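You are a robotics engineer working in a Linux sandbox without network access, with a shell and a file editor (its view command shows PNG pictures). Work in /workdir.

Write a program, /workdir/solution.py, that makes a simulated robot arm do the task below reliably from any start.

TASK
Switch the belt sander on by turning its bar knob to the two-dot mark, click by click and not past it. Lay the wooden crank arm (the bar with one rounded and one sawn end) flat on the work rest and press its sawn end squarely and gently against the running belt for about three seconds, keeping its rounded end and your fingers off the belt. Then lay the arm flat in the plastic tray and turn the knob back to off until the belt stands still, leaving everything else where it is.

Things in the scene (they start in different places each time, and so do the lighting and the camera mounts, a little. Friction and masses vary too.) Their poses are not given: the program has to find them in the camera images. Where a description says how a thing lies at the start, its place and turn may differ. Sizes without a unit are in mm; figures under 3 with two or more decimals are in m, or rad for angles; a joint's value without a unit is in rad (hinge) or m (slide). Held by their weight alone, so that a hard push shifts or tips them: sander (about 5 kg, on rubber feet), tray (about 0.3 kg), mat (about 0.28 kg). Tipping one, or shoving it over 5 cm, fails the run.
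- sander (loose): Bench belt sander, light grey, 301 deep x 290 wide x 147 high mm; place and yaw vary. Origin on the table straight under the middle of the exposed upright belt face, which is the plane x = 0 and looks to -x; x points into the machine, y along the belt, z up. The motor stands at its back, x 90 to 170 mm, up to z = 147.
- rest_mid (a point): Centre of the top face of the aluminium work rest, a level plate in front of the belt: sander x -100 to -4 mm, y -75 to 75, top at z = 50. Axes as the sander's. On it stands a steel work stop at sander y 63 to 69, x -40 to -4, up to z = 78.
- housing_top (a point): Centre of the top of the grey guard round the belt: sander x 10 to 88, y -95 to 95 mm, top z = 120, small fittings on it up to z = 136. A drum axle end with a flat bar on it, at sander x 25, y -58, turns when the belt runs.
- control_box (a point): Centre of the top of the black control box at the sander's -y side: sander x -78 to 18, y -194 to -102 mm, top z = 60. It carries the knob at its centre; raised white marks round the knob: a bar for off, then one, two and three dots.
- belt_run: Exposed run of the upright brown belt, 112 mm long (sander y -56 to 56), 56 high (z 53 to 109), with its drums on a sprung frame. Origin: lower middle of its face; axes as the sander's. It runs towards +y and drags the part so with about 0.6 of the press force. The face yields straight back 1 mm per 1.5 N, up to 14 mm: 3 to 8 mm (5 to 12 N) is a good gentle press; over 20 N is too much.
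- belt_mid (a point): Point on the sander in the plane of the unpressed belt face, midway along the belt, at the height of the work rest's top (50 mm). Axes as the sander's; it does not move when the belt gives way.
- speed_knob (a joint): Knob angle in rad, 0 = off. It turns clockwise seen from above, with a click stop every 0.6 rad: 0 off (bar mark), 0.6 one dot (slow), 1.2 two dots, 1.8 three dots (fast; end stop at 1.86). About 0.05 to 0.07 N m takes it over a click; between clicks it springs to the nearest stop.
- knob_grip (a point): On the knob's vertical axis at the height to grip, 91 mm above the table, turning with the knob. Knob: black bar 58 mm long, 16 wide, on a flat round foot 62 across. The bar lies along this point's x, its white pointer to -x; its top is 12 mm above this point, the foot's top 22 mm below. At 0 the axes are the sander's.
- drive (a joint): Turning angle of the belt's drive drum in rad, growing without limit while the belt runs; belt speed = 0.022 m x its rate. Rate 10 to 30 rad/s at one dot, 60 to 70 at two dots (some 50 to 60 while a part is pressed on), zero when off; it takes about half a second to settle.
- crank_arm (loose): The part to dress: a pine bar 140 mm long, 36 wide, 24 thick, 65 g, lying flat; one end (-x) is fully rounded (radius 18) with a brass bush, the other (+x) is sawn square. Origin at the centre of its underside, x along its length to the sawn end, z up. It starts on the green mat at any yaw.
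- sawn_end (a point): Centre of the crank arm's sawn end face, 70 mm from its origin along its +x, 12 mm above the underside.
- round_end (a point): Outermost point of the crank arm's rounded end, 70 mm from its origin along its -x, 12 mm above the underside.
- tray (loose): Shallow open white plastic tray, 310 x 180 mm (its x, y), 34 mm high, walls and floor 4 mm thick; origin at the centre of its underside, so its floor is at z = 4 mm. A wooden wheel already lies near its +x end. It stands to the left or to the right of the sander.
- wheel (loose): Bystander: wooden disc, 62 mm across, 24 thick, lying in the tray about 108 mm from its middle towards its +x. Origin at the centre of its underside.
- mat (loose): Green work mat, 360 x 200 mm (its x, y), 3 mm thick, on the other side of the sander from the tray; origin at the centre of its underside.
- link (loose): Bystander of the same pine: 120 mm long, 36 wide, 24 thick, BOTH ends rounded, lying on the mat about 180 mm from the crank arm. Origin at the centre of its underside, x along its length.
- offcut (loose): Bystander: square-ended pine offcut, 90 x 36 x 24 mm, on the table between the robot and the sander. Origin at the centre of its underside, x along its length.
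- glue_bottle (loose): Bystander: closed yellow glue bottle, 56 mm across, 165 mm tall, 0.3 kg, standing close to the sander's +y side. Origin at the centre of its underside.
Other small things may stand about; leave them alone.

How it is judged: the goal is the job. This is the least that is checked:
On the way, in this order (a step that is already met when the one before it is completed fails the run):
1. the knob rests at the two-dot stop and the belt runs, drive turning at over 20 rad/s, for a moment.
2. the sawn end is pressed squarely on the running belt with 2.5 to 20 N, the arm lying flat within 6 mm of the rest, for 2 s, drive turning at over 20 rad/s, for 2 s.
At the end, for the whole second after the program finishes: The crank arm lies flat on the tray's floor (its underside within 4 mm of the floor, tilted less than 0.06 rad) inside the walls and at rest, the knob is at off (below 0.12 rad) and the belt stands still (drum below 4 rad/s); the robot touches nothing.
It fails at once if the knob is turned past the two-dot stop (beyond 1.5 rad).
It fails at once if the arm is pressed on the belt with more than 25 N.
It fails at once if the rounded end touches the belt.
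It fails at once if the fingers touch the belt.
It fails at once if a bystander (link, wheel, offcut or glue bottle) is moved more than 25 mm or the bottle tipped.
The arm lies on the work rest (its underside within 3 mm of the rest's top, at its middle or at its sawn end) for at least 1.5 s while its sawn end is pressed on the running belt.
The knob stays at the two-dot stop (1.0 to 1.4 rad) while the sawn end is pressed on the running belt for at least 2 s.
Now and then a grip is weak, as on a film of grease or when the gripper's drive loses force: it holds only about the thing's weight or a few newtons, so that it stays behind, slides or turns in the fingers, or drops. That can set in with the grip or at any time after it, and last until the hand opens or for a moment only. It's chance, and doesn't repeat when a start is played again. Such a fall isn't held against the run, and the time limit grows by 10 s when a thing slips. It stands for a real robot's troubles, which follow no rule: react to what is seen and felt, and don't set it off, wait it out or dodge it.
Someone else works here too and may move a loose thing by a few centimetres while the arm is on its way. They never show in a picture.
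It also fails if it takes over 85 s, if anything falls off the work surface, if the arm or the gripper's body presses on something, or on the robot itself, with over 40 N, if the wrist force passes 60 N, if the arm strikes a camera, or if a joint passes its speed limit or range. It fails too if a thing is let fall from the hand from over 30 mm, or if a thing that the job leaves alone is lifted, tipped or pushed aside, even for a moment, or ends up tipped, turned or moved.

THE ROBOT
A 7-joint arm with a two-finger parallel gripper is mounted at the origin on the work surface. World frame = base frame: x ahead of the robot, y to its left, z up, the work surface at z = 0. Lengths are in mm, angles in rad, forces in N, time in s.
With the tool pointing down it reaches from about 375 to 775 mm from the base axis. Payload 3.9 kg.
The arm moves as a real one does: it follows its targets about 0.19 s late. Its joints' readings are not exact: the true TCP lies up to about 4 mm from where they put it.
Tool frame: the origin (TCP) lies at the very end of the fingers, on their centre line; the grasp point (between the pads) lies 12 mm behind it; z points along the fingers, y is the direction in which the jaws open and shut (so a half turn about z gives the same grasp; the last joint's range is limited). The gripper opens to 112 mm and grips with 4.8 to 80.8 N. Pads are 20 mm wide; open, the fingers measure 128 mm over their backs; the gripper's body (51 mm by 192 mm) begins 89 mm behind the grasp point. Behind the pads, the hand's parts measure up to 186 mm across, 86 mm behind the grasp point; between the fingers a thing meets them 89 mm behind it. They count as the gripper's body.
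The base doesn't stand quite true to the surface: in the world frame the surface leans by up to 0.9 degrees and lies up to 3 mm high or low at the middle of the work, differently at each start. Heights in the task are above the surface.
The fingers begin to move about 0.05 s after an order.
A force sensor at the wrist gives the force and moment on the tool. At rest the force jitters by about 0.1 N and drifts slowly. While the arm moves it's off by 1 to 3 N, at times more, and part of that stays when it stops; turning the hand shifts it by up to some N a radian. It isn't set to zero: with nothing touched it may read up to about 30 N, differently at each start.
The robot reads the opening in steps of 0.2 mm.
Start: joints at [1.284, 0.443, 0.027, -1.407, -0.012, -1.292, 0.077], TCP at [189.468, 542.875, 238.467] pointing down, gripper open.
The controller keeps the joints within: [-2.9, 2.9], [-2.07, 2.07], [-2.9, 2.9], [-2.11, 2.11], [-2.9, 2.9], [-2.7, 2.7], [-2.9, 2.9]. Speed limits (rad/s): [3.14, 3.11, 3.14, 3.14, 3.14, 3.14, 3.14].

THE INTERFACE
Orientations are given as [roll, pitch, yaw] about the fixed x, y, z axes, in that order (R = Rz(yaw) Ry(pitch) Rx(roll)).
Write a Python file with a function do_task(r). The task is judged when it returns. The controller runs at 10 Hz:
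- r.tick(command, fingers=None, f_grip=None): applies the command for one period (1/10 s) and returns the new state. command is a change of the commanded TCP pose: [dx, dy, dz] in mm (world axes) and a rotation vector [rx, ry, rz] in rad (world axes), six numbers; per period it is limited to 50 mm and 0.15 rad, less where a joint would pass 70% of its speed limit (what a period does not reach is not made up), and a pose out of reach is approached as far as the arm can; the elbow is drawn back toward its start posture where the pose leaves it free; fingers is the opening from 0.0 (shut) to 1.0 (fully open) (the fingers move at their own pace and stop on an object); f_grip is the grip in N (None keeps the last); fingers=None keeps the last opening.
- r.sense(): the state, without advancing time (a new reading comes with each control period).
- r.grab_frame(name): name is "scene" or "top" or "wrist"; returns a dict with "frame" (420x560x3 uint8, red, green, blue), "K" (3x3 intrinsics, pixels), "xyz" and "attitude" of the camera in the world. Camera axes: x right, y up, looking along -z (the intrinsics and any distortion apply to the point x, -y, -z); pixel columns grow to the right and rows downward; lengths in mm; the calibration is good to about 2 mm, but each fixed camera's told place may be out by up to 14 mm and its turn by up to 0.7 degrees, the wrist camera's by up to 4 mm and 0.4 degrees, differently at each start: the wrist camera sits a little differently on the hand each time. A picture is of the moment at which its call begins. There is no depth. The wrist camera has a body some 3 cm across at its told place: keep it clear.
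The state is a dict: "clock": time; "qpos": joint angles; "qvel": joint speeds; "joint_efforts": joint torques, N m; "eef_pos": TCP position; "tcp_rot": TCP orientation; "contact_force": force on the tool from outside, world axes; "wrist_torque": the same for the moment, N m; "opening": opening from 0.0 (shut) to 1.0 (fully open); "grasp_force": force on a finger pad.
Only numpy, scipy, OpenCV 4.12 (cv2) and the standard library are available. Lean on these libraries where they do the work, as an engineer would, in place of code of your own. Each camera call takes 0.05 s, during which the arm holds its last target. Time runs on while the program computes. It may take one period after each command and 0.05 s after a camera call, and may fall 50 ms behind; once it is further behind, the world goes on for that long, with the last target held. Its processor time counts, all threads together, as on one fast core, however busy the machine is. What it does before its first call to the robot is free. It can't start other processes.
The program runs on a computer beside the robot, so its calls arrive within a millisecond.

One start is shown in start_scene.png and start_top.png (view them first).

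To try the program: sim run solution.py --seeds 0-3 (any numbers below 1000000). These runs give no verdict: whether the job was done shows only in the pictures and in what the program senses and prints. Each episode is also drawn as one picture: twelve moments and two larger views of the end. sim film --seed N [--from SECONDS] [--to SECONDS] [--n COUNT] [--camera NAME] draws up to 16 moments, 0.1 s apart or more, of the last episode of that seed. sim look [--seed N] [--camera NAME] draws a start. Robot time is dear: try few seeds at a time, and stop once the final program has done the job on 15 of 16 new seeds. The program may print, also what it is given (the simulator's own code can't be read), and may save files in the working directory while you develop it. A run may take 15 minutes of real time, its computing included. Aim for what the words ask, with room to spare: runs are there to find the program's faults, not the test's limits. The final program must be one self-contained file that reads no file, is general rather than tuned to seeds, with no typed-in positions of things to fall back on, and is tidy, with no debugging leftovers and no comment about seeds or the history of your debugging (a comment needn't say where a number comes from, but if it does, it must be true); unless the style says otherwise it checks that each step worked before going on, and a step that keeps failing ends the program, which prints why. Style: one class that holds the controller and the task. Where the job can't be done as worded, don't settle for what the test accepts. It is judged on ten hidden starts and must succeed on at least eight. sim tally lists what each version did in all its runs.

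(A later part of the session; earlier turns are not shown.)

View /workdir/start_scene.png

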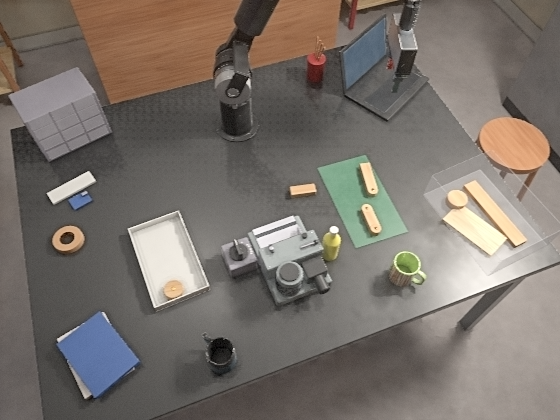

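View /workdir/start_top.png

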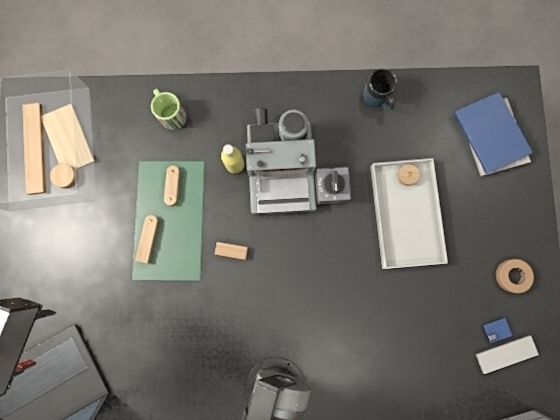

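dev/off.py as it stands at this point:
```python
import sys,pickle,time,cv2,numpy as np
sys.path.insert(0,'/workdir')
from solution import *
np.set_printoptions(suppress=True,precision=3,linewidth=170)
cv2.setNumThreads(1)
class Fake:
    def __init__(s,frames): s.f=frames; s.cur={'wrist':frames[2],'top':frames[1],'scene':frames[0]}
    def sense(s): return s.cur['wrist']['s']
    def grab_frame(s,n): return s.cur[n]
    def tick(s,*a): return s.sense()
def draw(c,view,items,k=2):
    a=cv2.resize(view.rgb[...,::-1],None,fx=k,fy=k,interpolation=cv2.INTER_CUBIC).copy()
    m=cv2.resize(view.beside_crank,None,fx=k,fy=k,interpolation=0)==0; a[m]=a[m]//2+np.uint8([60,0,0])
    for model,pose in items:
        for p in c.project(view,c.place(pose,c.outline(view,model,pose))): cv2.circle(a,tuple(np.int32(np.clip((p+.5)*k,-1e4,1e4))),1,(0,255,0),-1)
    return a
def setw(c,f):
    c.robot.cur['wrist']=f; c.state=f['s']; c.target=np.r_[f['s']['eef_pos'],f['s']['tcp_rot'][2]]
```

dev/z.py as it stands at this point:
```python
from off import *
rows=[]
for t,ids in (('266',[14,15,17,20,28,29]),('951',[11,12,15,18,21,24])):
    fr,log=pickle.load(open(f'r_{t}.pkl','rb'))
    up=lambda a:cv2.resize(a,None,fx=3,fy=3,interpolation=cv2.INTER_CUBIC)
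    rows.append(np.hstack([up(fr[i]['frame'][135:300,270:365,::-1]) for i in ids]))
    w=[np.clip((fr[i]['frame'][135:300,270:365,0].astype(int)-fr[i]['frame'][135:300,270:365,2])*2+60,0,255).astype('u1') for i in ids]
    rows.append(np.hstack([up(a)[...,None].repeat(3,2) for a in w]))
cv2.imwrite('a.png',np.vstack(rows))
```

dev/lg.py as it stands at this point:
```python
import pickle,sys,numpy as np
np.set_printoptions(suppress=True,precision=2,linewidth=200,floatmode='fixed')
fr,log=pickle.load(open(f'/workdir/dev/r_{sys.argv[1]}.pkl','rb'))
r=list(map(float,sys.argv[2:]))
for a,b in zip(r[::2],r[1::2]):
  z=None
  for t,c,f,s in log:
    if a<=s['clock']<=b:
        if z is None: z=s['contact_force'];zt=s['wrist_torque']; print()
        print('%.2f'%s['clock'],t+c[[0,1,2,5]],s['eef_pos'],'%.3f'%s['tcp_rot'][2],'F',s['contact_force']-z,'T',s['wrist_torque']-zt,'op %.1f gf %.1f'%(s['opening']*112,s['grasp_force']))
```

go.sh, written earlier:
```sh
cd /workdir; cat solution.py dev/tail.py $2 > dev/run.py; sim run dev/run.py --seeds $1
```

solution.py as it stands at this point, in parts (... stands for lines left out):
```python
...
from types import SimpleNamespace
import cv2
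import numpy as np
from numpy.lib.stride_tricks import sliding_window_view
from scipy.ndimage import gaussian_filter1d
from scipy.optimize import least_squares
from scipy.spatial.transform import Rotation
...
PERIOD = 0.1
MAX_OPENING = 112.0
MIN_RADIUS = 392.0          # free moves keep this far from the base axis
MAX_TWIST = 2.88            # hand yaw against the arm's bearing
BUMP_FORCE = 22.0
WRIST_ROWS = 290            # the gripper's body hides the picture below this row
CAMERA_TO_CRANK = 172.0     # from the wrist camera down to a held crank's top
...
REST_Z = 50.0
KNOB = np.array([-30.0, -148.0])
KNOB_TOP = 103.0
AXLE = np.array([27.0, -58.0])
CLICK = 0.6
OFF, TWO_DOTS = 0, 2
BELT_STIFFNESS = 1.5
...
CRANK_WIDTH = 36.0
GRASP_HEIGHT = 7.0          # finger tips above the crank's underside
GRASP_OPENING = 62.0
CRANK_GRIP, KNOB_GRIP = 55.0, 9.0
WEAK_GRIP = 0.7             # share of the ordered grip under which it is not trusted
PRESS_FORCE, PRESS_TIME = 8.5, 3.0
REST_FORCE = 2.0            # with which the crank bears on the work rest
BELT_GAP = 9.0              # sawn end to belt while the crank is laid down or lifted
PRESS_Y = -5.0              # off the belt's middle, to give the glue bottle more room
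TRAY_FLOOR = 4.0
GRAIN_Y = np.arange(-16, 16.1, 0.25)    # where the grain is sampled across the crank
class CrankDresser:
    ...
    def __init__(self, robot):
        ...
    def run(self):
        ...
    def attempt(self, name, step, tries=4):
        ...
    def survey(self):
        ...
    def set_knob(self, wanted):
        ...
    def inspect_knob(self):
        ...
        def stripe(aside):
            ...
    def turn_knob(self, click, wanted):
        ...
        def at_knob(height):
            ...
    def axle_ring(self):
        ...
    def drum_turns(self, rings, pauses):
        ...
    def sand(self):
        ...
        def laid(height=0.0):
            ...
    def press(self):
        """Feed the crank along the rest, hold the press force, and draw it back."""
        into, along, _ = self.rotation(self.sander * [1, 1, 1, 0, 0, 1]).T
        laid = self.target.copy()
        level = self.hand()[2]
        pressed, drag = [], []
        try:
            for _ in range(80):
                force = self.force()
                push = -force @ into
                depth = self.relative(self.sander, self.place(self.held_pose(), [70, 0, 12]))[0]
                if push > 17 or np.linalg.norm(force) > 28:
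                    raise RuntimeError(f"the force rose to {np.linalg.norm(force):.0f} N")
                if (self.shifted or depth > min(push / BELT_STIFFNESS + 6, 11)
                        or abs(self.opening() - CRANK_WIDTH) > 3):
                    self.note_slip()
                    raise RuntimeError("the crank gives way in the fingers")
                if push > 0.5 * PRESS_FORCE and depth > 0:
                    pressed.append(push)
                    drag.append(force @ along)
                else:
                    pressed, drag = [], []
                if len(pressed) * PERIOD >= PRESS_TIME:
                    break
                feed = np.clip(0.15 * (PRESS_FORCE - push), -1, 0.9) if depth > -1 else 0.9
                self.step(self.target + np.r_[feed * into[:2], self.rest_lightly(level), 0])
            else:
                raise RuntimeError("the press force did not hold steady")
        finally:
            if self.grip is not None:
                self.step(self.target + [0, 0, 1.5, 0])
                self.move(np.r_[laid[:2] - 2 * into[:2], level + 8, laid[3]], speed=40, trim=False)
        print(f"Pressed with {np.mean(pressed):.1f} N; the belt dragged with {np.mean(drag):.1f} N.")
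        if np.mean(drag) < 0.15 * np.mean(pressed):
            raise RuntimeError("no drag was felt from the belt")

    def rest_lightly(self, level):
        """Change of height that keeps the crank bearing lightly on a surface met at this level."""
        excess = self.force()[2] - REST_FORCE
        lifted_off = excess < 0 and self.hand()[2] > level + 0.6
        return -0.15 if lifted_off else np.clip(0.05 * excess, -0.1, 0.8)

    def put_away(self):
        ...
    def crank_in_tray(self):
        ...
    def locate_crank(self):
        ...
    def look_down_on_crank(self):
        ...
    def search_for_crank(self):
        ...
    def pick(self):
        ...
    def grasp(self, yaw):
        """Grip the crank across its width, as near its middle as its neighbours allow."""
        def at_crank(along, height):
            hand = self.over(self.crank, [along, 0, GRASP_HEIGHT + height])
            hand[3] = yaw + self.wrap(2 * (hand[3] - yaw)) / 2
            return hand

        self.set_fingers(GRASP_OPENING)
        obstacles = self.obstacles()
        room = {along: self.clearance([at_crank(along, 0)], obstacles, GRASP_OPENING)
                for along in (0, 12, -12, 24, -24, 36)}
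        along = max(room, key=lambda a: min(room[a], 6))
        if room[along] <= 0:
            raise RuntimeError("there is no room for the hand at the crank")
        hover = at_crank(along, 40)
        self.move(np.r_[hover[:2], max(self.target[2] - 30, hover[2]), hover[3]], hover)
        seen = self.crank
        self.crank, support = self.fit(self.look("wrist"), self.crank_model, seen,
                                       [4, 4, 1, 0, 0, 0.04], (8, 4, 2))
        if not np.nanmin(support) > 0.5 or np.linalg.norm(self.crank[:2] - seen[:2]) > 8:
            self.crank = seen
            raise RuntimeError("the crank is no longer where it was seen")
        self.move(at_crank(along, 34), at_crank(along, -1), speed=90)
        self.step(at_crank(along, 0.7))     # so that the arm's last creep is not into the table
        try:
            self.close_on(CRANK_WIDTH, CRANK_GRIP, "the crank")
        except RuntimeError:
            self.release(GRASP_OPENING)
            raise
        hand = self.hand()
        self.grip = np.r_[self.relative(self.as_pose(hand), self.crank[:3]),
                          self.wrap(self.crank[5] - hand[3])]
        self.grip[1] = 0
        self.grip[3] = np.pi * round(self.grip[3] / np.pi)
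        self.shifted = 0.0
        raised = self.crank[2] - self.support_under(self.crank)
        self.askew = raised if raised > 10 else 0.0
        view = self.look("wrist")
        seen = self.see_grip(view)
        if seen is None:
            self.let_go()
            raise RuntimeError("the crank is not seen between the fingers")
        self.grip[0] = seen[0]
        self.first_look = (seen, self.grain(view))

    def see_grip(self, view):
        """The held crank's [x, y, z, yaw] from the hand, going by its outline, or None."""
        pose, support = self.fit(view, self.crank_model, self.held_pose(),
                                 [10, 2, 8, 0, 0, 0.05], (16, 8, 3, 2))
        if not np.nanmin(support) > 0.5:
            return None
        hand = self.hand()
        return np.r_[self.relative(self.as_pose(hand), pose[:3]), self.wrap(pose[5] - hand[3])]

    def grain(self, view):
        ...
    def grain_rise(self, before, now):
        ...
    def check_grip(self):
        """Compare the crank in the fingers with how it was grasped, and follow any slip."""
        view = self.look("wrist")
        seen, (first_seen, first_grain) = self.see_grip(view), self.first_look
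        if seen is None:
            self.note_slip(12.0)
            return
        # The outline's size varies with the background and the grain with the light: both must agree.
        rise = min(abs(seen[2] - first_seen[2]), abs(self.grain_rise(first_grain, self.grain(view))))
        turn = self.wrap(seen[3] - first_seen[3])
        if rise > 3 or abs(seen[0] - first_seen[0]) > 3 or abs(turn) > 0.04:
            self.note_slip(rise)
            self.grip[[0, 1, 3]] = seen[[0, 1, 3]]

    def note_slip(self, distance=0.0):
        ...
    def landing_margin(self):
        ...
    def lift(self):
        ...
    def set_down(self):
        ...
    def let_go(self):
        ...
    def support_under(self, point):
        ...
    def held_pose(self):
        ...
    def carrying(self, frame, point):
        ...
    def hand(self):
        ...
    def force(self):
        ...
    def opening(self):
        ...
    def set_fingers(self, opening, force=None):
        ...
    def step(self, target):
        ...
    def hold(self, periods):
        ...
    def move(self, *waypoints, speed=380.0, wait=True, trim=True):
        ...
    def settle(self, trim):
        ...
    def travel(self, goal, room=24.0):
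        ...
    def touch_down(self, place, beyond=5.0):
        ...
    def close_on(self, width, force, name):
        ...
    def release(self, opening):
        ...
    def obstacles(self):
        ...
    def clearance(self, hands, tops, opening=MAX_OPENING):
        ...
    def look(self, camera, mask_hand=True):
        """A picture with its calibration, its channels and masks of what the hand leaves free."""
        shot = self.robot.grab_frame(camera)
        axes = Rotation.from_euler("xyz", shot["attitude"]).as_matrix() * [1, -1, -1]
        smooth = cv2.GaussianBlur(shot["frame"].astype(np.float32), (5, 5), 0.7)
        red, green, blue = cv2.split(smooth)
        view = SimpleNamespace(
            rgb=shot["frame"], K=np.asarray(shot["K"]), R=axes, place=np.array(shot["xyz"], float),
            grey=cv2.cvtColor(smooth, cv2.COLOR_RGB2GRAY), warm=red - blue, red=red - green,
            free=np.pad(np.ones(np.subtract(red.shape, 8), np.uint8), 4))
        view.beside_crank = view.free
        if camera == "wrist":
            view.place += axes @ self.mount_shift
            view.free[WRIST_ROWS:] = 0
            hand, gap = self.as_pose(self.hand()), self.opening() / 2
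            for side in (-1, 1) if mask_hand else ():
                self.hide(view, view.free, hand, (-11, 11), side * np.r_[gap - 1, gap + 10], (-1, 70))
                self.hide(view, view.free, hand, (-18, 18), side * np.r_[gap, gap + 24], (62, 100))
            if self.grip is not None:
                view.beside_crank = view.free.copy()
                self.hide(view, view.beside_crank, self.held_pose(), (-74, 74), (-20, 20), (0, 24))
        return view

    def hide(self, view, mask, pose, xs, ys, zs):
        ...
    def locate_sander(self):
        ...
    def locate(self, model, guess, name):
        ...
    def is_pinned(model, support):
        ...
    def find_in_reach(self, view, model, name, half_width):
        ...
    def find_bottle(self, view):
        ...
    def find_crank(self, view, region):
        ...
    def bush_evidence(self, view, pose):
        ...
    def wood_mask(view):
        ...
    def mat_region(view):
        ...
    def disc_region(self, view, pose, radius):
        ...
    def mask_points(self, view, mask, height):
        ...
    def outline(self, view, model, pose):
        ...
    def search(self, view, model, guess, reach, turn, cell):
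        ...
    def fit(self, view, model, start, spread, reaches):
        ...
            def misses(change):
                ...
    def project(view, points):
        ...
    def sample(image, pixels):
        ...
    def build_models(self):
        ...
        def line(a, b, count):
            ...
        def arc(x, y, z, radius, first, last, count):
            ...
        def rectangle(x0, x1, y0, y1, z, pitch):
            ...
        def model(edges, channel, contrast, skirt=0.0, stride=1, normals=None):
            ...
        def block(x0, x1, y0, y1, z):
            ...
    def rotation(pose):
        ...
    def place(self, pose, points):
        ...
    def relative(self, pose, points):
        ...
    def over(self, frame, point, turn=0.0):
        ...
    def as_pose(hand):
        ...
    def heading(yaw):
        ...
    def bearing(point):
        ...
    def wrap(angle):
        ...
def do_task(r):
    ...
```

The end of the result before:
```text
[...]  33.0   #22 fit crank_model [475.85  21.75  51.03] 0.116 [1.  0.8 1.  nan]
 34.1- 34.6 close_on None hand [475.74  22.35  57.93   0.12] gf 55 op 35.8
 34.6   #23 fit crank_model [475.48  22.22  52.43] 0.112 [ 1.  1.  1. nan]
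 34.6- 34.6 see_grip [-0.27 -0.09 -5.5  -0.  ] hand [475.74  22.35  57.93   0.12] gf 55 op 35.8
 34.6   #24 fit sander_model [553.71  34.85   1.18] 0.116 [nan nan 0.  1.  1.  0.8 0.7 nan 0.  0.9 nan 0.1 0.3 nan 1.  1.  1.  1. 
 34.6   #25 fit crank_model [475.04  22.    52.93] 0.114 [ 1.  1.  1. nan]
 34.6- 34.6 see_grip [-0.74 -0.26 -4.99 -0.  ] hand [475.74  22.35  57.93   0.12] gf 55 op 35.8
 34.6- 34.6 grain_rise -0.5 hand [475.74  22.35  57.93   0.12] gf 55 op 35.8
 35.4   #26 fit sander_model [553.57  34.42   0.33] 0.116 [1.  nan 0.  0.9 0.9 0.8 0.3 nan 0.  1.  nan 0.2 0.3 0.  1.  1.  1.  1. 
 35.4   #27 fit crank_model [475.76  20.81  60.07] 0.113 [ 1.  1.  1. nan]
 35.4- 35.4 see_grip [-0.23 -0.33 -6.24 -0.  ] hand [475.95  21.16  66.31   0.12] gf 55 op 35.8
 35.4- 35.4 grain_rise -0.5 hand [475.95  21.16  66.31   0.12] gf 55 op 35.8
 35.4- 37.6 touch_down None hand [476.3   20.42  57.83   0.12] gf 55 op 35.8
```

```bash
cd /workdir/dev; cat > z.py <<'E'
from off import *
rows=[[],[],[]]
for t,i in (('5430',12),('5430',15),('5430',19),('5430',22),('3634',8),('3634',9)):
    fr,log=pickle.load(open(f'r_{t}.pkl','rb')); f=fr[i]['frame'][135:300,262:357]
    up=lambda a:cv2.resize(a,None,fx=3,fy=3,interpolation=cv2.INTER_CUBIC)
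    rows[0].append(up(f[...,::-1])); g=f.astype(int)
    rows[1].append(up(np.clip((g[...,0]-g[...,2])*2+60,0,255).astype('u1'))[...,None].repeat(3,2))
    r=g[40]; print(t,i,'\n warm',(r[:,0]-r[:,2]),'\n R',r[:,0])
cv2.imwrite('a.png',np.vstack([np.hstack(r) for r in rows[:2]]))
E
python3 z.py
```

View /workdir/dev/a.png

```text
5430 12 
 warm [ 2  2  2  3  2  2  2  3  3  3  3  3  4  4  4  5  5  5  5  5  5  5  6  9 13 21 30  2 45 50 54 55 55 55 55 55 55 55 55 55 55 55 55 55 55 55 55 55 55 54 53 53 53 53 53 53
 54 54 54 55 56 58 59 60 59 60 59 58 57 55 55 55 56 57 57 56 55 55 53 54 53 53 51 49 43 36 27 17  9  4  3  2  1  1  2] 
 R [164 158 157 160 155 156 158 157 159 152 155 153 158 155 157 156 154 156 156 158 156 154 155 155 152 152 252 255 217 211 205 215 218 220 216 216 212 210 209 215 224 219
 212 212 213 219 221 221 214 217 223 223 213 206 210 216 214 211 210 205 202 210 215 214 208 208 208 212 216 209 173 194 206 219 213 218 215 209 203 196 221 233 229 198
 174 170 151 145 140 145 140 146 141 143 143]
5430 15 
 warm [ 2  3  3  3  3  3  3  3  3  3  3  3  3  4  4  3  4  4  4  4  5  6  6  9 14 21 31  6 46 51 54 56 56 56 56 55 55 55 55 55 55 55 55 55 55 55 56 55 55 54 55 54 53 53 54 54
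 54 54 54 55 57 57 59 60 59 59 59 58 56 55 55 55 56 56 56 56 55 54 53 54 53 52 50 49 43 37 27 18  9  4  3  2  2  1  1] 
 R [156 160 154 152 160 161 165 166 169 150 153 153 156 157 153 161 154 155 155 155 152 154 150 150 149 146 254 255 217 212 207 217 223 226 219 216 213 217 209 216 222 223
 210 212 216 221 221 220 215 219 226 229 213 206 215 215 217 210 212 205 204 211 213 210 206 204 208 211 211 207 172 190 205 217 211 212 212 209 199 197 218 229 227 194
 178 179 158  62  88  99  93  98  98 102 105]
5430 19 
 warm [ 2  2  2  3  2  3  3  2  3  3  3  3  3  4  4  4  5  5  7 10 16 24 23  9 48 53 55 57 57 58 57 58 58 57 57 56 56 56 57 57 58 58 59 61 61 62 61 61 60 60 60 59 59 58 57 54
 49 41 30 18 10  5  3  2  2  2  2  2  3  2  2  3  2  2  2  2  2  2  3  3  3  2  3  3  2  3  2  2  3  2  2  2  2  2  3] 
 R [180 179 178 177 175 174 177 171 180 162 166 163 166 161 165 168 166 163 153 155 150 150 255 255 219 212 224 238 230 223 225 231 221 233 236 227 229 237 225 225 230 228
 220 217 220 214 220 225 220 218 215 227 231 226 229 237 229 189 157 115 121 119 125 130 136 135 134 134 132 129 132 141 145 147 150 142 145 155 157 163 171 178 182 189
 202 208 208 209 211 210 212 212 211 212 211]
5430 22 
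 warm [ 2  3  3  3  3  3  4  3  3  3  3  3  3  3  3  4  4  5  5  7  8  9 13 21 29 38 45 50 54 55 56 55 56 55 56 55 56 56 55 55 55 55 55 55 54 53 53 54 53 54 54 56 57 58 58 59
 60 59 58 57 57 56 57 57 57 56 55 55 54 53 51 47 40 31 20 11  6  3  2  2  1  2  2  2  2  2  2  2  2  1  2  1  2  1  2] 
 R [152 156 159 163 159 163 168 163 152 158 161 160 159 162 163 161 162 156 161 147 149 152 152 152 233 247 250 209 202 212 221 221 219 213 211 213 220 216 209 213 218 221
 216 213 220 227 205 205 218 215 213 211 205 211 212 213 206 208 217 214 198 193 210 214 216 214 213 211 214 224 228 202 176 171  97 109 108 106 113 126 119 131 122 122
 129 133 131 126 130 134 139 140 147 148 145]
3634 8 
 warm [ -6  -5  -4  -4  -3  -4  -3  -2  -2  -1  -1   0   1   3   7  15  25  34  43  49  53  55  56  57  57  57  58  59  60  59  60  60  60  60  60  60  60  60  61  61  60  59
  58  58  58  57  56  56  56  56  55  56  56  56  56  56  57  57  56  55  55  54  52  47  24  17  21  10   1  -4  -6  -7  -7  -8  -8  -8  -8  -9  -9  -9  -9 -10 -10 -11
 -11 -11 -11 -12 -12 -12 -12 -12 -13 -13 -13] 
 R [ 84  81  85  85  88  86  86  85  87  88  87  89  77  78  78  83 103 174 183 234 242 226 231 255 240 227 235 238 244 242 226 216 213 219 219 224 230 239 242 235 224 224
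 224 233 243 229 221 235 246 239 230 231 245 249 239 243 253 238 228 235 236 226 223 255 255 255 163 114 123 123 119 129 127 132 129 126 128 135 131 131 128 126 128 133
 134 137 135 133 132 131 141 138 135 137 138]
3634 9 
 warm [-4 -4 -3 -2 -2 -2 -1 -1  0  0  0  1  1  3  5 10 18 28 38 45 50 53 54 54 55 56 56 57 57 57 57 59 59 59 58 59 58 59 58 59 59 59 59 60 60 59 59 57 57 57 56 56 56 55 55 54
 54 54 54 54 54 54 54 54 54 53 55 55 55 55 54 53 49 44 38  0 27  0 16  8  2 -3 -5 -5 -5 -6 -6 -6 -6 -6 -6 -6 -7 -7 -7] 
 R [ 82  81  87  85  80  78  86  84  80  87  86  86  79  86  81  75  82 149 169 179 210 245 227 223 229 248 241 229 223 230 234 237 237 230 218 210 213 219 217 215 214 220
 228 245 236 224 216 220 217 225 234 233 223 218 222 231 241 237 230 223 223 241 244 235 227 255 252 223 204 231 232 227 218 212 248 255 252 255 202 102 119 125 131 124
 122 128 124 130 128 126 120 130 123 127 135]
```

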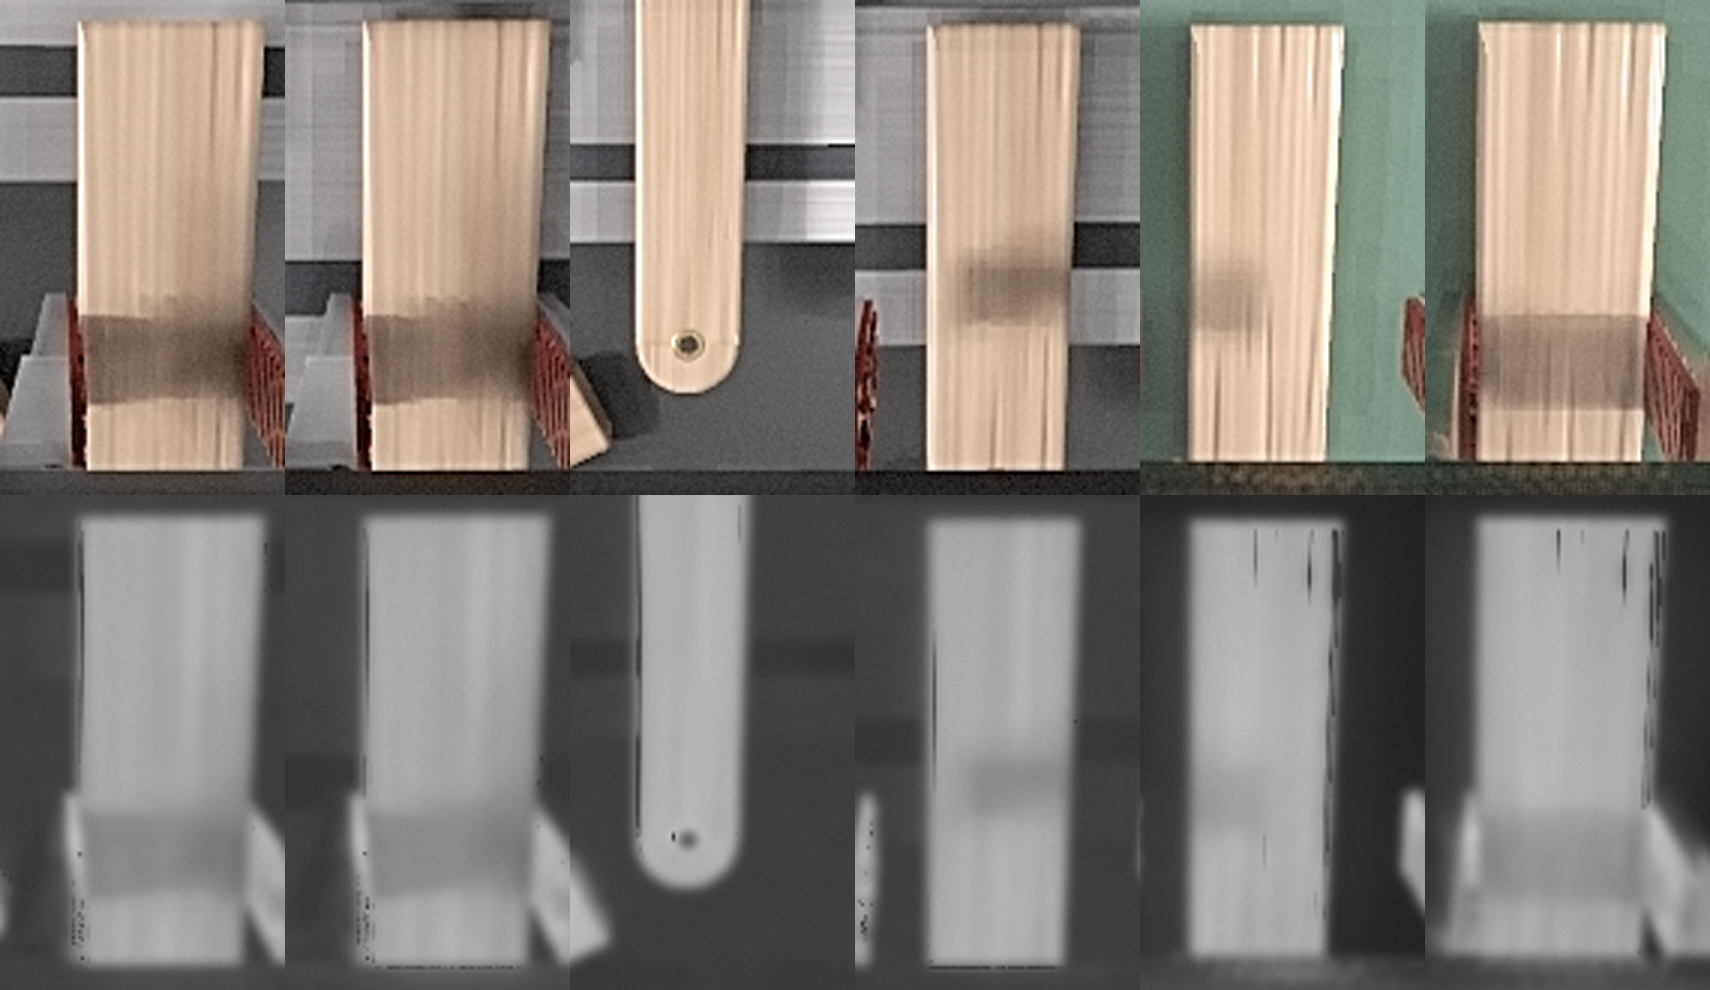

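```bash
cd /workdir; cat > dev/t7.py <<'E'
from off import *
import glob
Z=[];SU=[];RS=[]
for p in sorted(glob.glob('/workdir/dev/r_*.pkl')):
    fr,log=pickle.load(open(p,'rb')); c=CrankDresser(Fake(fr)); ref=None; out=[]
    for i,f in enumerate(fr):
        if f['name']!='wrist' or not f.get('fits') or f['fits'][-1][0]!='crank_model': continue
        setw(c,f); c.grip=f['grip']; c.mount_shift=f['mount']; v=c.look('wrist')
        if f['grip'] is None:
            ref=None
            SU.append(max(np.nanmin(c.fit(v,c.crank_model,q,[8,8,2,0,0,.1],(4,2))[1][:3]) for _,q in f['fits'])); continue
        s=c.see_grip(v); g=c.grain(v)
        if s is None: out.append('None'); continue
        if ref is None: ref=(s,g); out.append('|')
        else:
            a,b=s[2]-ref[0][2],c.grain_rise(ref[1],g); out.append('%.1f/%.1f'%(a,b))
            if '173' not in p: Z.append(a)
    if len(sys.argv)>1: print(p[-10:],*out)
print('dz',np.percentile(np.abs(Z),[50,90,97,100]),'support',np.sort(SU)[:10])
E
python3 dev/t7.py; python3 - <<'E'
s=open('solution.py').read()
def rep(a,b):
    global s
    assert s.count(a)==1,(s.count(a),a)
    s=s.replace(a,b)
rep('''        smooth = cv2.GaussianBlur(shot["frame"].astype(np.float32), (5, 5), 0.7)
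        red, green, blue = cv2.split(smooth)
''','''        image = shot["frame"].astype(np.float32)
        red, green, blue = cv2.split(image)
        # Clipped highlights lose their colour, so they take that of their neighbours.
        sound = np.float32(red < 254)
        nearby = (cv2.GaussianBlur((red - blue) * sound, (7, 7), 1.0)
                  / (cv2.GaussianBlur(sound, (7, 7), 1.0) + 1e-3))
        warm = np.where(sound, red - blue, np.maximum(red - blue, nearby))
        grey, warm, red = (cv2.GaussianBlur(channel, (5, 5), 0.7) for channel in
                           (cv2.cvtColor(image, cv2.COLOR_RGB2GRAY), warm, red - green))
''')
rep('''            grey=cv2.cvtColor(smooth, cv2.COLOR_RGB2GRAY), warm=red - blue, red=red - green,
            free=''','''            grey=grey, warm=warm, red=red, free=''')
open('solution.py','w').write(s)
E
python3 dev/t7.py v
```

```text
dz [0.851 3.171 7.276 9.899] support [0.    0.    0.292 0.304 0.375 0.417 0.5   0.545 0.625 0.667]
r_1448.pkl | -0.3/-2.0 | 0.0/-2.0 -0.4/-5.0 -0.2/-6.0 -0.2/-3.0 -0.4/-2.5 -1.2/-4.0
r_1463.pkl | -0.5/0.0 0.1/0.0 -1.3/0.0 -1.0/0.0 -0.9/0.0 -3.0/-0.5
/r_173.pkl | -0.9/0.0 -2.2/0.5 -1.4/1.5 -0.6/2.0 -0.7/2.5 -0.6/2.5 0.8/4.0 | 0.1/0.0 -5.6/-5.5 -11.8/-11.5 | 0.2/0.0 0.1/0.0 0.1/0.0 -0.3/0.0 -2.0/0.0
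r_1809.pkl | -0.1/0.0 -0.0/0.5 -0.3/0.5 -0.4/-1.0 -0.5/-1.0 -1.7/-0.5
r_1885.pkl | -0.8/0.0 -2.4/3.0 -2.9/2.0 -2.5/2.0 -3.1/3.0 -4.1/2.0
r_2314.pkl | -0.1/0.0 -1.4/-0.5 -1.6/-0.5 -1.8/0.0 -2.4/-1.0 -3.8/-0.5
/r_266.pkl | | 0.3/-0.5 -3.4/-0.5 -2.4/0.0 -0.0/-0.5 -3.1/0.0 -1.5/0.0
r_2844.pkl | -0.8/-0.5 | 0.3/0.5 -0.9/-1.0 -1.5/0.5 -1.6/0.5 -1.6/0.5 -3.3/0.0
r_2897.pkl | -0.2/0.0 -0.4/-0.5 -0.9/-0.5 -0.9/0.0 -0.6/0.0 -2.3/-0.5
r_2901.pkl | -0.3/0.0 -0.9/0.0 -1.0/0.0 -0.7/-0.5 -1.3/0.0 -2.0/-0.5
r_3181.pkl | -0.3/0.0 -2.3/0.0 -0.8/1.0 -1.4/1.0
r_3420.pkl | 0.0/0.0 -0.5/1.0 -1.8/0.5 -0.6/1.0
r_3461.pkl | -0.1/0.0 -0.3/-0.5 -0.9/0.0 -0.4/-1.0 -0.8/-0.5 -1.9/-0.5
r_3549.pkl | -0.7/-0.5 -1.1/0.0 -0.9/-0.5 -0.4/-1.0 -0.3/-0.5 -1.4/-1.5 -0.4/-0.5 -0.6/-0.5 -2.5/-1.0
r_3634.pkl | -2.1/0.0 1.2/-1.0 4.0/-1.0 3.7/-1.5 -1.6/-1.5 1.5/-1.5
r_3734.pkl | -0.1/0.0 -0.5/1.0 -0.3/1.0 0.1/0.5 -0.2/1.0 -1.7/0.5
r_3898.pkl | -0.4/0.0 -0.2/1.5 -0.4/2.0 -0.2/2.0 -0.2/2.0 -1.9/2.0
r_4123.pkl | -0.2/0.0 -0.2/2.0 -0.3/2.5 -0.7/2.0 -0.6/2.5 -0.8/1.5 -0.9/2.0 -0.7/2.0 -1.8/-0.5
r_4342.pkl | -0.4/-0.5 | -0.4/0.5 -0.0/1.0 0.2/-2.0 0.3/1.0 0.3/1.5 -1.7/1.5
r_4423.pkl | -0.5/0.0 | 0.6/0.0 -0.4/0.5 0.2/0.5 0.2/0.5 0.4/0.5 None
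r_5244.pkl | -0.1/-0.5 -2.8/2.0 -1.6/1.5 -1.0/2.0 -2.9/1.5 -2.9/2.0
r_5430.pkl | -0.6/0.0 -3.8/4.0 -2.2/4.5 -2.2/4.5 | 0.9/-0.5 -0.7/-0.5 0.1/0.5 -1.2/0.5 -1.9/-0.5
r_7465.pkl | -0.0/0.0 -1.1/0.0 -0.8/0.0 -0.1/0.5 -0.7/0.0 -2.3/-0.5
r_8005.pkl | -0.1/0.5 -0.9/-0.5 -1.1/-0.5 -0.7/-1.0 -1.2/-1.0 -2.9/-1.0
r_8718.pkl | -0.4/0.0 -1.3/0.0 -0.9/0.5 -1.1/1.0 -1.0/0.5 None
/r_951.pkl | 0.1/-0.5 | 0.1/0.0 -0.9/1.0 -0.7/-0.5 -0.9/-0.5 -0.4/1.0 -2.5/0.5
dz [0.825 2.511 3.468 4.083] support [0.    0.    0.783 0.792 0.833 0.875 0.913 0.955 0.958 0.958]
```

```bash
cd /workdir; python3 - <<'E'
s=open('solution.py').read()
def rep(a,b):
    global s
    assert s.count(a)==1,(s.count(a),a)
    s=s.replace(a,b)
i=s.index("        # Clipped highlights"); j=s.index("        grey, warm, red = (")
s=s[:i]+'''        # Thin clipped highlights lose their colour, so they take that of their neighbours.
        clipped = np.uint8(red >= 254)
        thin = clipped > cv2.morphologyEx(clipped, cv2.MORPH_OPEN, np.ones((5, 5)))
        sound = np.float32(~thin)
        nearby = (cv2.GaussianBlur((red - blue) * sound, (7, 7), 1.0)
                  / (cv2.GaussianBlur(sound, (7, 7), 1.0) + 1e-3))
        warm = np.where(thin, np.maximum(red - blue, nearby), red - blue)
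'''+s[j:]
rep('''        rise = min(abs(seen[2] - first_seen[2]), abs(self.grain_rise(first_grain, self.grain(view))))
''','''        by_outline = seen[2] - first_seen[2]
        by_grain = self.grain_rise(first_grain, self.grain(view))
        rise = max(abs(np.median([by_outline, by_grain, 0])), abs(by_outline) - 5)
''')
rep("# The outline's size varies with the background and the grain with the light: both must agree.","# The outline varies with the background and the grain with the light, so a small rise\n        # or fall counts only as far as both show it.")
rep('''                if push > 0.5 * PRESS_FORCE and depth > 0:
                    pressed.append(push)
                    drag.append(force @ along)
                else:
                    pressed, drag = [], []
''','''                if push < 0.5 * PRESS_FORCE or depth < 0:
                    pressed, drag = [], []
                elif self.hand()[2] < level + 1.5:
                    pressed.append(push)
                    drag.append(force @ along)
''')
rep("np.linalg.norm(force) > 28","np.linalg.norm(force) > 32")
rep("np.clip(0.05 * excess, -0.1, 0.8)","np.clip(0.05 * excess + 0.07 * max(excess - 5, 0), -0.1, 1.5)")
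rep("        return -0.15 if lifted_off else np.clip(","        if lifted_off:\n            return -0.1\n        return np.clip(")
rep('''        lifted_off = excess < 0 and self.hand()[2] > level + 0.6
        if lifted_off:
''','''        if excess < 0 and self.hand()[2] > level + 0.6:
''')
open('solution.py','w').write(s)
E
python3 dev/t7.py v | grep "None\|dz\|3634\|5430"; (cd dev; python3 t2.py | grep -c bush); bash dev/go.sh 303; cd dev;  python3 lg.py 4123 25.3 31.5 | cut -c1-100
```

```text
r_3634.pkl | -2.1/0.0 1.2/-1.0 4.0/-1.0 3.7/-1.5 -1.6/-1.5 1.5/-1.5
r_4423.pkl | -0.5/0.0 | 0.6/0.0 -0.4/0.5 0.2/0.5 0.2/0.5 0.4/0.5 None
r_5430.pkl | -0.6/0.0 -3.8/4.0 -2.2/4.5 -2.2/4.5 | 0.9/-0.5 -0.7/-0.5 0.1/0.5 -1.2/0.5 -1.9/-0.5
r_8718.pkl | -0.4/0.0 -1.3/0.0 -0.9/0.5 -1.1/1.0 -1.0/0.5 None
dz [0.825 2.511 3.468 4.083] support [0.    0.    0.783 0.792 0.833 0.875 0.913 0.955 0.958 0.958]
48
seed 303: ran (53.14 s, 0.14 s of it while the program computed)
  peaks (forces smoothed over 0.04 s; joint_speed as a share of its limit): {'wrist_N': 20.05, 'joint_speed': 0.38}
  printed:
      0.0 s  survey: done
     12.2 s  switch on: done
    Pressed with 8.1 N; the belt dragged with 4.8 N.
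     32.8 s  sand: done
     41.5 s  put away: done
     51.8 s  switch off: done
    Job done.
    maxq [1.28 0.83 0.54 1.98 0.37 1.29 2.3 ] tag 4123 end 51.7917
seed 303 drawn, picture: /workdir/pics/film_43_303.png
1 run

25.39 [532.50 -98.85  59.69  -0.04] [532.74 -98.54  59.69] -0.044 F [0.00 0.00 0.00] T [0.00 0.00 0.
25.49 [532.50 -98.85  60.22  -0.04] [532.67 -98.55  59.78] -0.044 F [ 1.01 -0.96 -7.09] T [-0.15 -0.
25.59 [532.50 -98.85  60.23  -0.04] [532.71 -98.53  60.03] -0.044 F [ 1.71 -1.05 -8.90] T [-0.15 -0.
25.69 [532.50 -98.85  60.15  -0.04] [532.85 -98.55  60.39] -0.044 F [ 1.76 -1.17 -8.71] T [-0.16 -0.
25.84 [533.40 -98.89  60.08  -0.04] [532.82 -98.55  60.63] -0.044 F [ 1.45 -1.23 -8.67] T [-0.16 -0.
25.94 [534.30 -98.93  60.02  -0.04] [533.13 -98.61  60.61] -0.044 F [ 1.70 -1.23 -8.72] T [-0.17 -0.
26.04 [535.20 -98.97  59.95  -0.04] [533.41 -98.60  60.33] -0.044 F [ 1.38 -1.01 -8.67] T [-0.17 -0.
26.14 [536.10 -99.00  59.88  -0.04] [533.70 -98.59  59.98] -0.044 F [ 1.73 -1.05 -8.93] T [-0.16 -0.
26.24 [537.00 -99.04  59.80  -0.04] [533.86 -98.60  59.72] -0.044 F [-0.81  0.13 -1.69] T [ 0.04  0.
26.34 [537.89 -99.08  60.13  -0.04] [534.66 -98.71  59.83] -0.044 F [ 0.67 -1.29 -8.78] T [-0.17 -0.
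26.44 [538.79 -99.12  60.06  -0.04] [536.92 -98.73  60.44] -0.044 F [ 1.51 -0.85 -9.07] T [-0.16 -0.
26.54 [539.69 -99.16  59.97  -0.04] [538.33 -98.78  60.98] -0.044 F [ 1.07 -1.12 -9.46] T [-0.17 -0.
26.64 [540.59 -99.20  59.87  -0.04] [539.32 -98.82  61.32] -0.044 F [ 1.14 -1.29 -9.31] T [-0.17 -0.
26.74 [541.49 -99.24  59.77  -0.04] [540.41 -98.86  61.65] -0.044 F [ 1.21 -1.36 -9.00] T [-0.17 -0.
26.84 [542.39 -99.28  59.67  -0.04] [541.46 -98.91  61.95] -0.044 F [ 1.95 -1.42 -9.37] T [-0.17 -0.
26.94 [543.29 -99.32  59.57  -0.04] [542.52 -98.97  62.26] -0.044 F [ 1.48 -1.28 -9.13] T [-0.17 -0.
27.04 [544.19 -99.36  59.47  -0.04] [543.44 -98.96  62.48] -0.044 F [ 1.04 -0.84 -8.86] T [-0.11 -0.
27.14 [545.09 -99.40  59.37  -0.04] [543.89 -98.87  61.68] -0.044 F [ 0.34 -0.68 -9.10] T [-0.03 -0.
27.24 [545.99 -99.44  59.27  -0.04] [544.26 -98.76  60.72] -0.044 F [-0.04 -0.01 -8.99] T [ 0.06 -0.
27.34 [546.89 -99.48  59.19  -0.04] [544.79 -98.69  60.11] -0.043 F [-0.68  0.28 -8.99] T [0.16 0.03
27.44 [547.79 -99.52  59.11  -0.04] [545.24 -98.65  59.78] -0.043 F [-2.92  1.24 -5.77] T [0.31 0.55
27.54 [548.34 -99.54  59.19  -0.04] [545.67 -98.66  59.77] -0.043 F [-4.67  1.92 -4.62] T [0.41 0.84
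27.64 [548.64 -99.55  59.32  -0.04] [546.04 -98.67  59.79] -0.043 F [-5.56  2.14 -4.01] T [0.45 1.04
27.74 [548.79 -99.56  59.49  -0.04] [546.34 -98.61  59.78] -0.043 F [-5.79  2.14 -4.28] T [0.49 1.07
27.84 [548.92 -99.57  59.64  -0.04] [546.37 -98.59  59.75] -0.043 F [-6.81  2.46 -2.08] T [0.52 1.24
27.94 [548.88 -99.56  59.92  -0.04] [546.36 -98.60  59.72] -0.043 F [-7.34  2.87  0.87] T [0.59 1.40
28.04 [548.77 -99.56  60.56  -0.04] [546.36 -98.57  59.70] -0.043 F [-7.69  3.45  4.40] T [0.66 1.51
28.14 [548.60 -99.55  61.62  -0.04] [546.35 -98.63  59.68] -0.043 F [-7.72  4.03  7.50] T [0.71 1.50
28.24 [548.42 -99.54  63.05  -0.04] [546.31 -98.62  59.64] -0.043 F [-7.36  3.87  9.18] T [0.72 1.37
28.34 [548.29 -99.54  64.55  -0.04] [546.30 -98.62  59.65] -0.043 F [-6.25  3.64  8.78] T [0.68 1.09
28.44 [548.34 -99.54  66.05  -0.04] [546.34 -98.59  59.81] -0.043 F [-4.08  1.52 -5.33] T [0.39 0.58
28.54 [548.72 -99.56  66.15  -0.04] [546.24 -98.37  60.15] -0.043 F [-2.66  1.76 -8.88] T [0.49 0.40
28.64 [549.31 -99.58  66.07  -0.04] [545.96 -98.21  60.57] -0.043 F [-2.60  1.67 -8.78] T [0.45 0.37
28.74 [549.92 -99.61  66.00  -0.04] [546.16 -98.34  61.35] -0.043 F [-2.90  2.06 -8.60] T [0.52 0.49
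28.84 [550.47 -99.63  65.90  -0.04] [546.69 -98.24  62.01] -0.043 F [-3.42  2.44 -8.46] T [0.66 0.62
28.94 [550.95 -99.65  65.80  -0.04] [547.03 -98.02  62.16] -0.043 F [-3.85  3.08 -8.68] T [0.76 0.74
29.04 [551.36 -99.67  65.70  -0.04] [547.38 -97.79  62.28] -0.043 F [-4.37  3.78 -8.88] T [0.86 0.86
29.14 [551.68 -99.69  65.60  -0.04] [547.67 -97.65  62.37] -0.043 F [-5.06  3.89 -8.88] T [0.95 0.95
29.24 [551.90 -99.70  65.50  -0.04] [547.92 -97.53  62.42] -0.043 F [-5.39  4.24 -9.09] T [1.03 1.04
29.34 [552.07 -99.70  65.40  -0.04] [548.10 -97.37  62.41] -0.042 F [-5.78  4.78 -8.95] T [1.08 1.11
29.44 [552.18 -99.71  65.30  -0.04] [548.27 -97.31  62.37] -0.042 F [-6.02  4.80 -9.25] T [1.12 1.15
29.54 [552.25 -99.71  65.20  -0.04] [548.37 -97.20  62.28] -0.042 F [-6.07  4.89 -9.23] T [1.16 1.19
29.64 [552.31 -99.71  65.10  -0.04] [548.49 -97.19  62.20] -0.042 F [-6.14  5.02 -8.99] T [1.18 1.24
29.74 [552.36 -99.72  65.00  -0.04] [548.61 -97.08  62.12] -0.042 F [-6.49  5.25 -8.90] T [1.23 1.26
29.84 [552.36 -99.72  64.90  -0.04] [548.69 -97.02  62.04] -0.042 F [-6.47  5.47 -9.07] T [1.27 1.30
29.94 [552.36 -99.72  64.80  -0.04] [548.80 -96.95  61.99] -0.042 F [-6.57  5.54 -9.33] T [1.32 1.34
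30.04 [552.34 -99.72  64.70  -0.04] [548.89 -96.92  61.89] -0.042 F [-6.74  5.43 -9.20] T [1.35 1.37
30.14 [552.30 -99.71  64.60  -0.04] [549.00 -96.83  61.85] -0.042 F [-7.02  5.69 -9.18] T [1.38 1.41
30.24 [552.21 -99.71  64.50  -0.04] [549.07 -96.80  61.79] -0.042 F [-7.05  5.71 -9.36] T [1.41 1.44
30.34 [552.12 -99.71  64.40  -0.04] [549.16 -96.75  61.74] -0.042 F [-7.07  5.91 -9.30] T [1.44 1.47
30.44 [552.03 -99.70  64.30  -0.04] [549.25 -96.73  61.69] -0.042 F [-7.36  5.93 -9.23] T [1.46 1.51
30.54 [551.89 -99.70  64.20  -0.04] [549.32 -96.68  61.62] -0.042 F [-7.46  6.07 -9.36] T [1.49 1.52
30.64 [551.74 -99.69  64.10  -0.04] [549.40 -96.68  61.59] -0.042 F [-7.70  6.14 -9.44] T [1.52 1.55
30.74 [551.55 -99.68  64.00  -0.04] [549.46 -96.64  61.53] -0.042 F [-7.47  6.26 -9.39] T [1.54 1.58
30.84 [551.39 -99.67  63.90  -0.04] [549.53 -96.59  61.48] -0.042 F [-7.58  6.39 -9.21] T [1.55 1.61
30.94 [551.22 -99.67  63.80  -0.04] [549.57 -96.60  61.44] -0.042 F [-7.83  6.53 -9.47] T [1.58 1.62
31.04 [551.01 -99.66  63.70  -0.04] [549.30 -96.60  61.23] -0.041 F [-7.31  6.13 -9.41] T [1.46 1.48
31.14 [550.88 -99.65  63.60  -0.04] [548.88 -96.85  61.02] -0.042 F [-6.53  5.43 -8.82] T [1.30 1.36
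31.24 [550.87 -99.65  63.50  -0.04] [548.58 -97.08  60.85] -0.042 F [-6.39  5.15 -9.40] T [1.20 1.25
31.34 [550.88 -99.65  63.40  -0.04] [548.41 -97.19  60.73] -0.042 F [-6.15  4.81 -9.47] T [1.13 1.19
31.44 [550.93 -99.65  63.30  -0.04] [548.30 -97.23  60.63] -0.042 F [-5.90  4.71 -9.45] T [1.11 1.15
```

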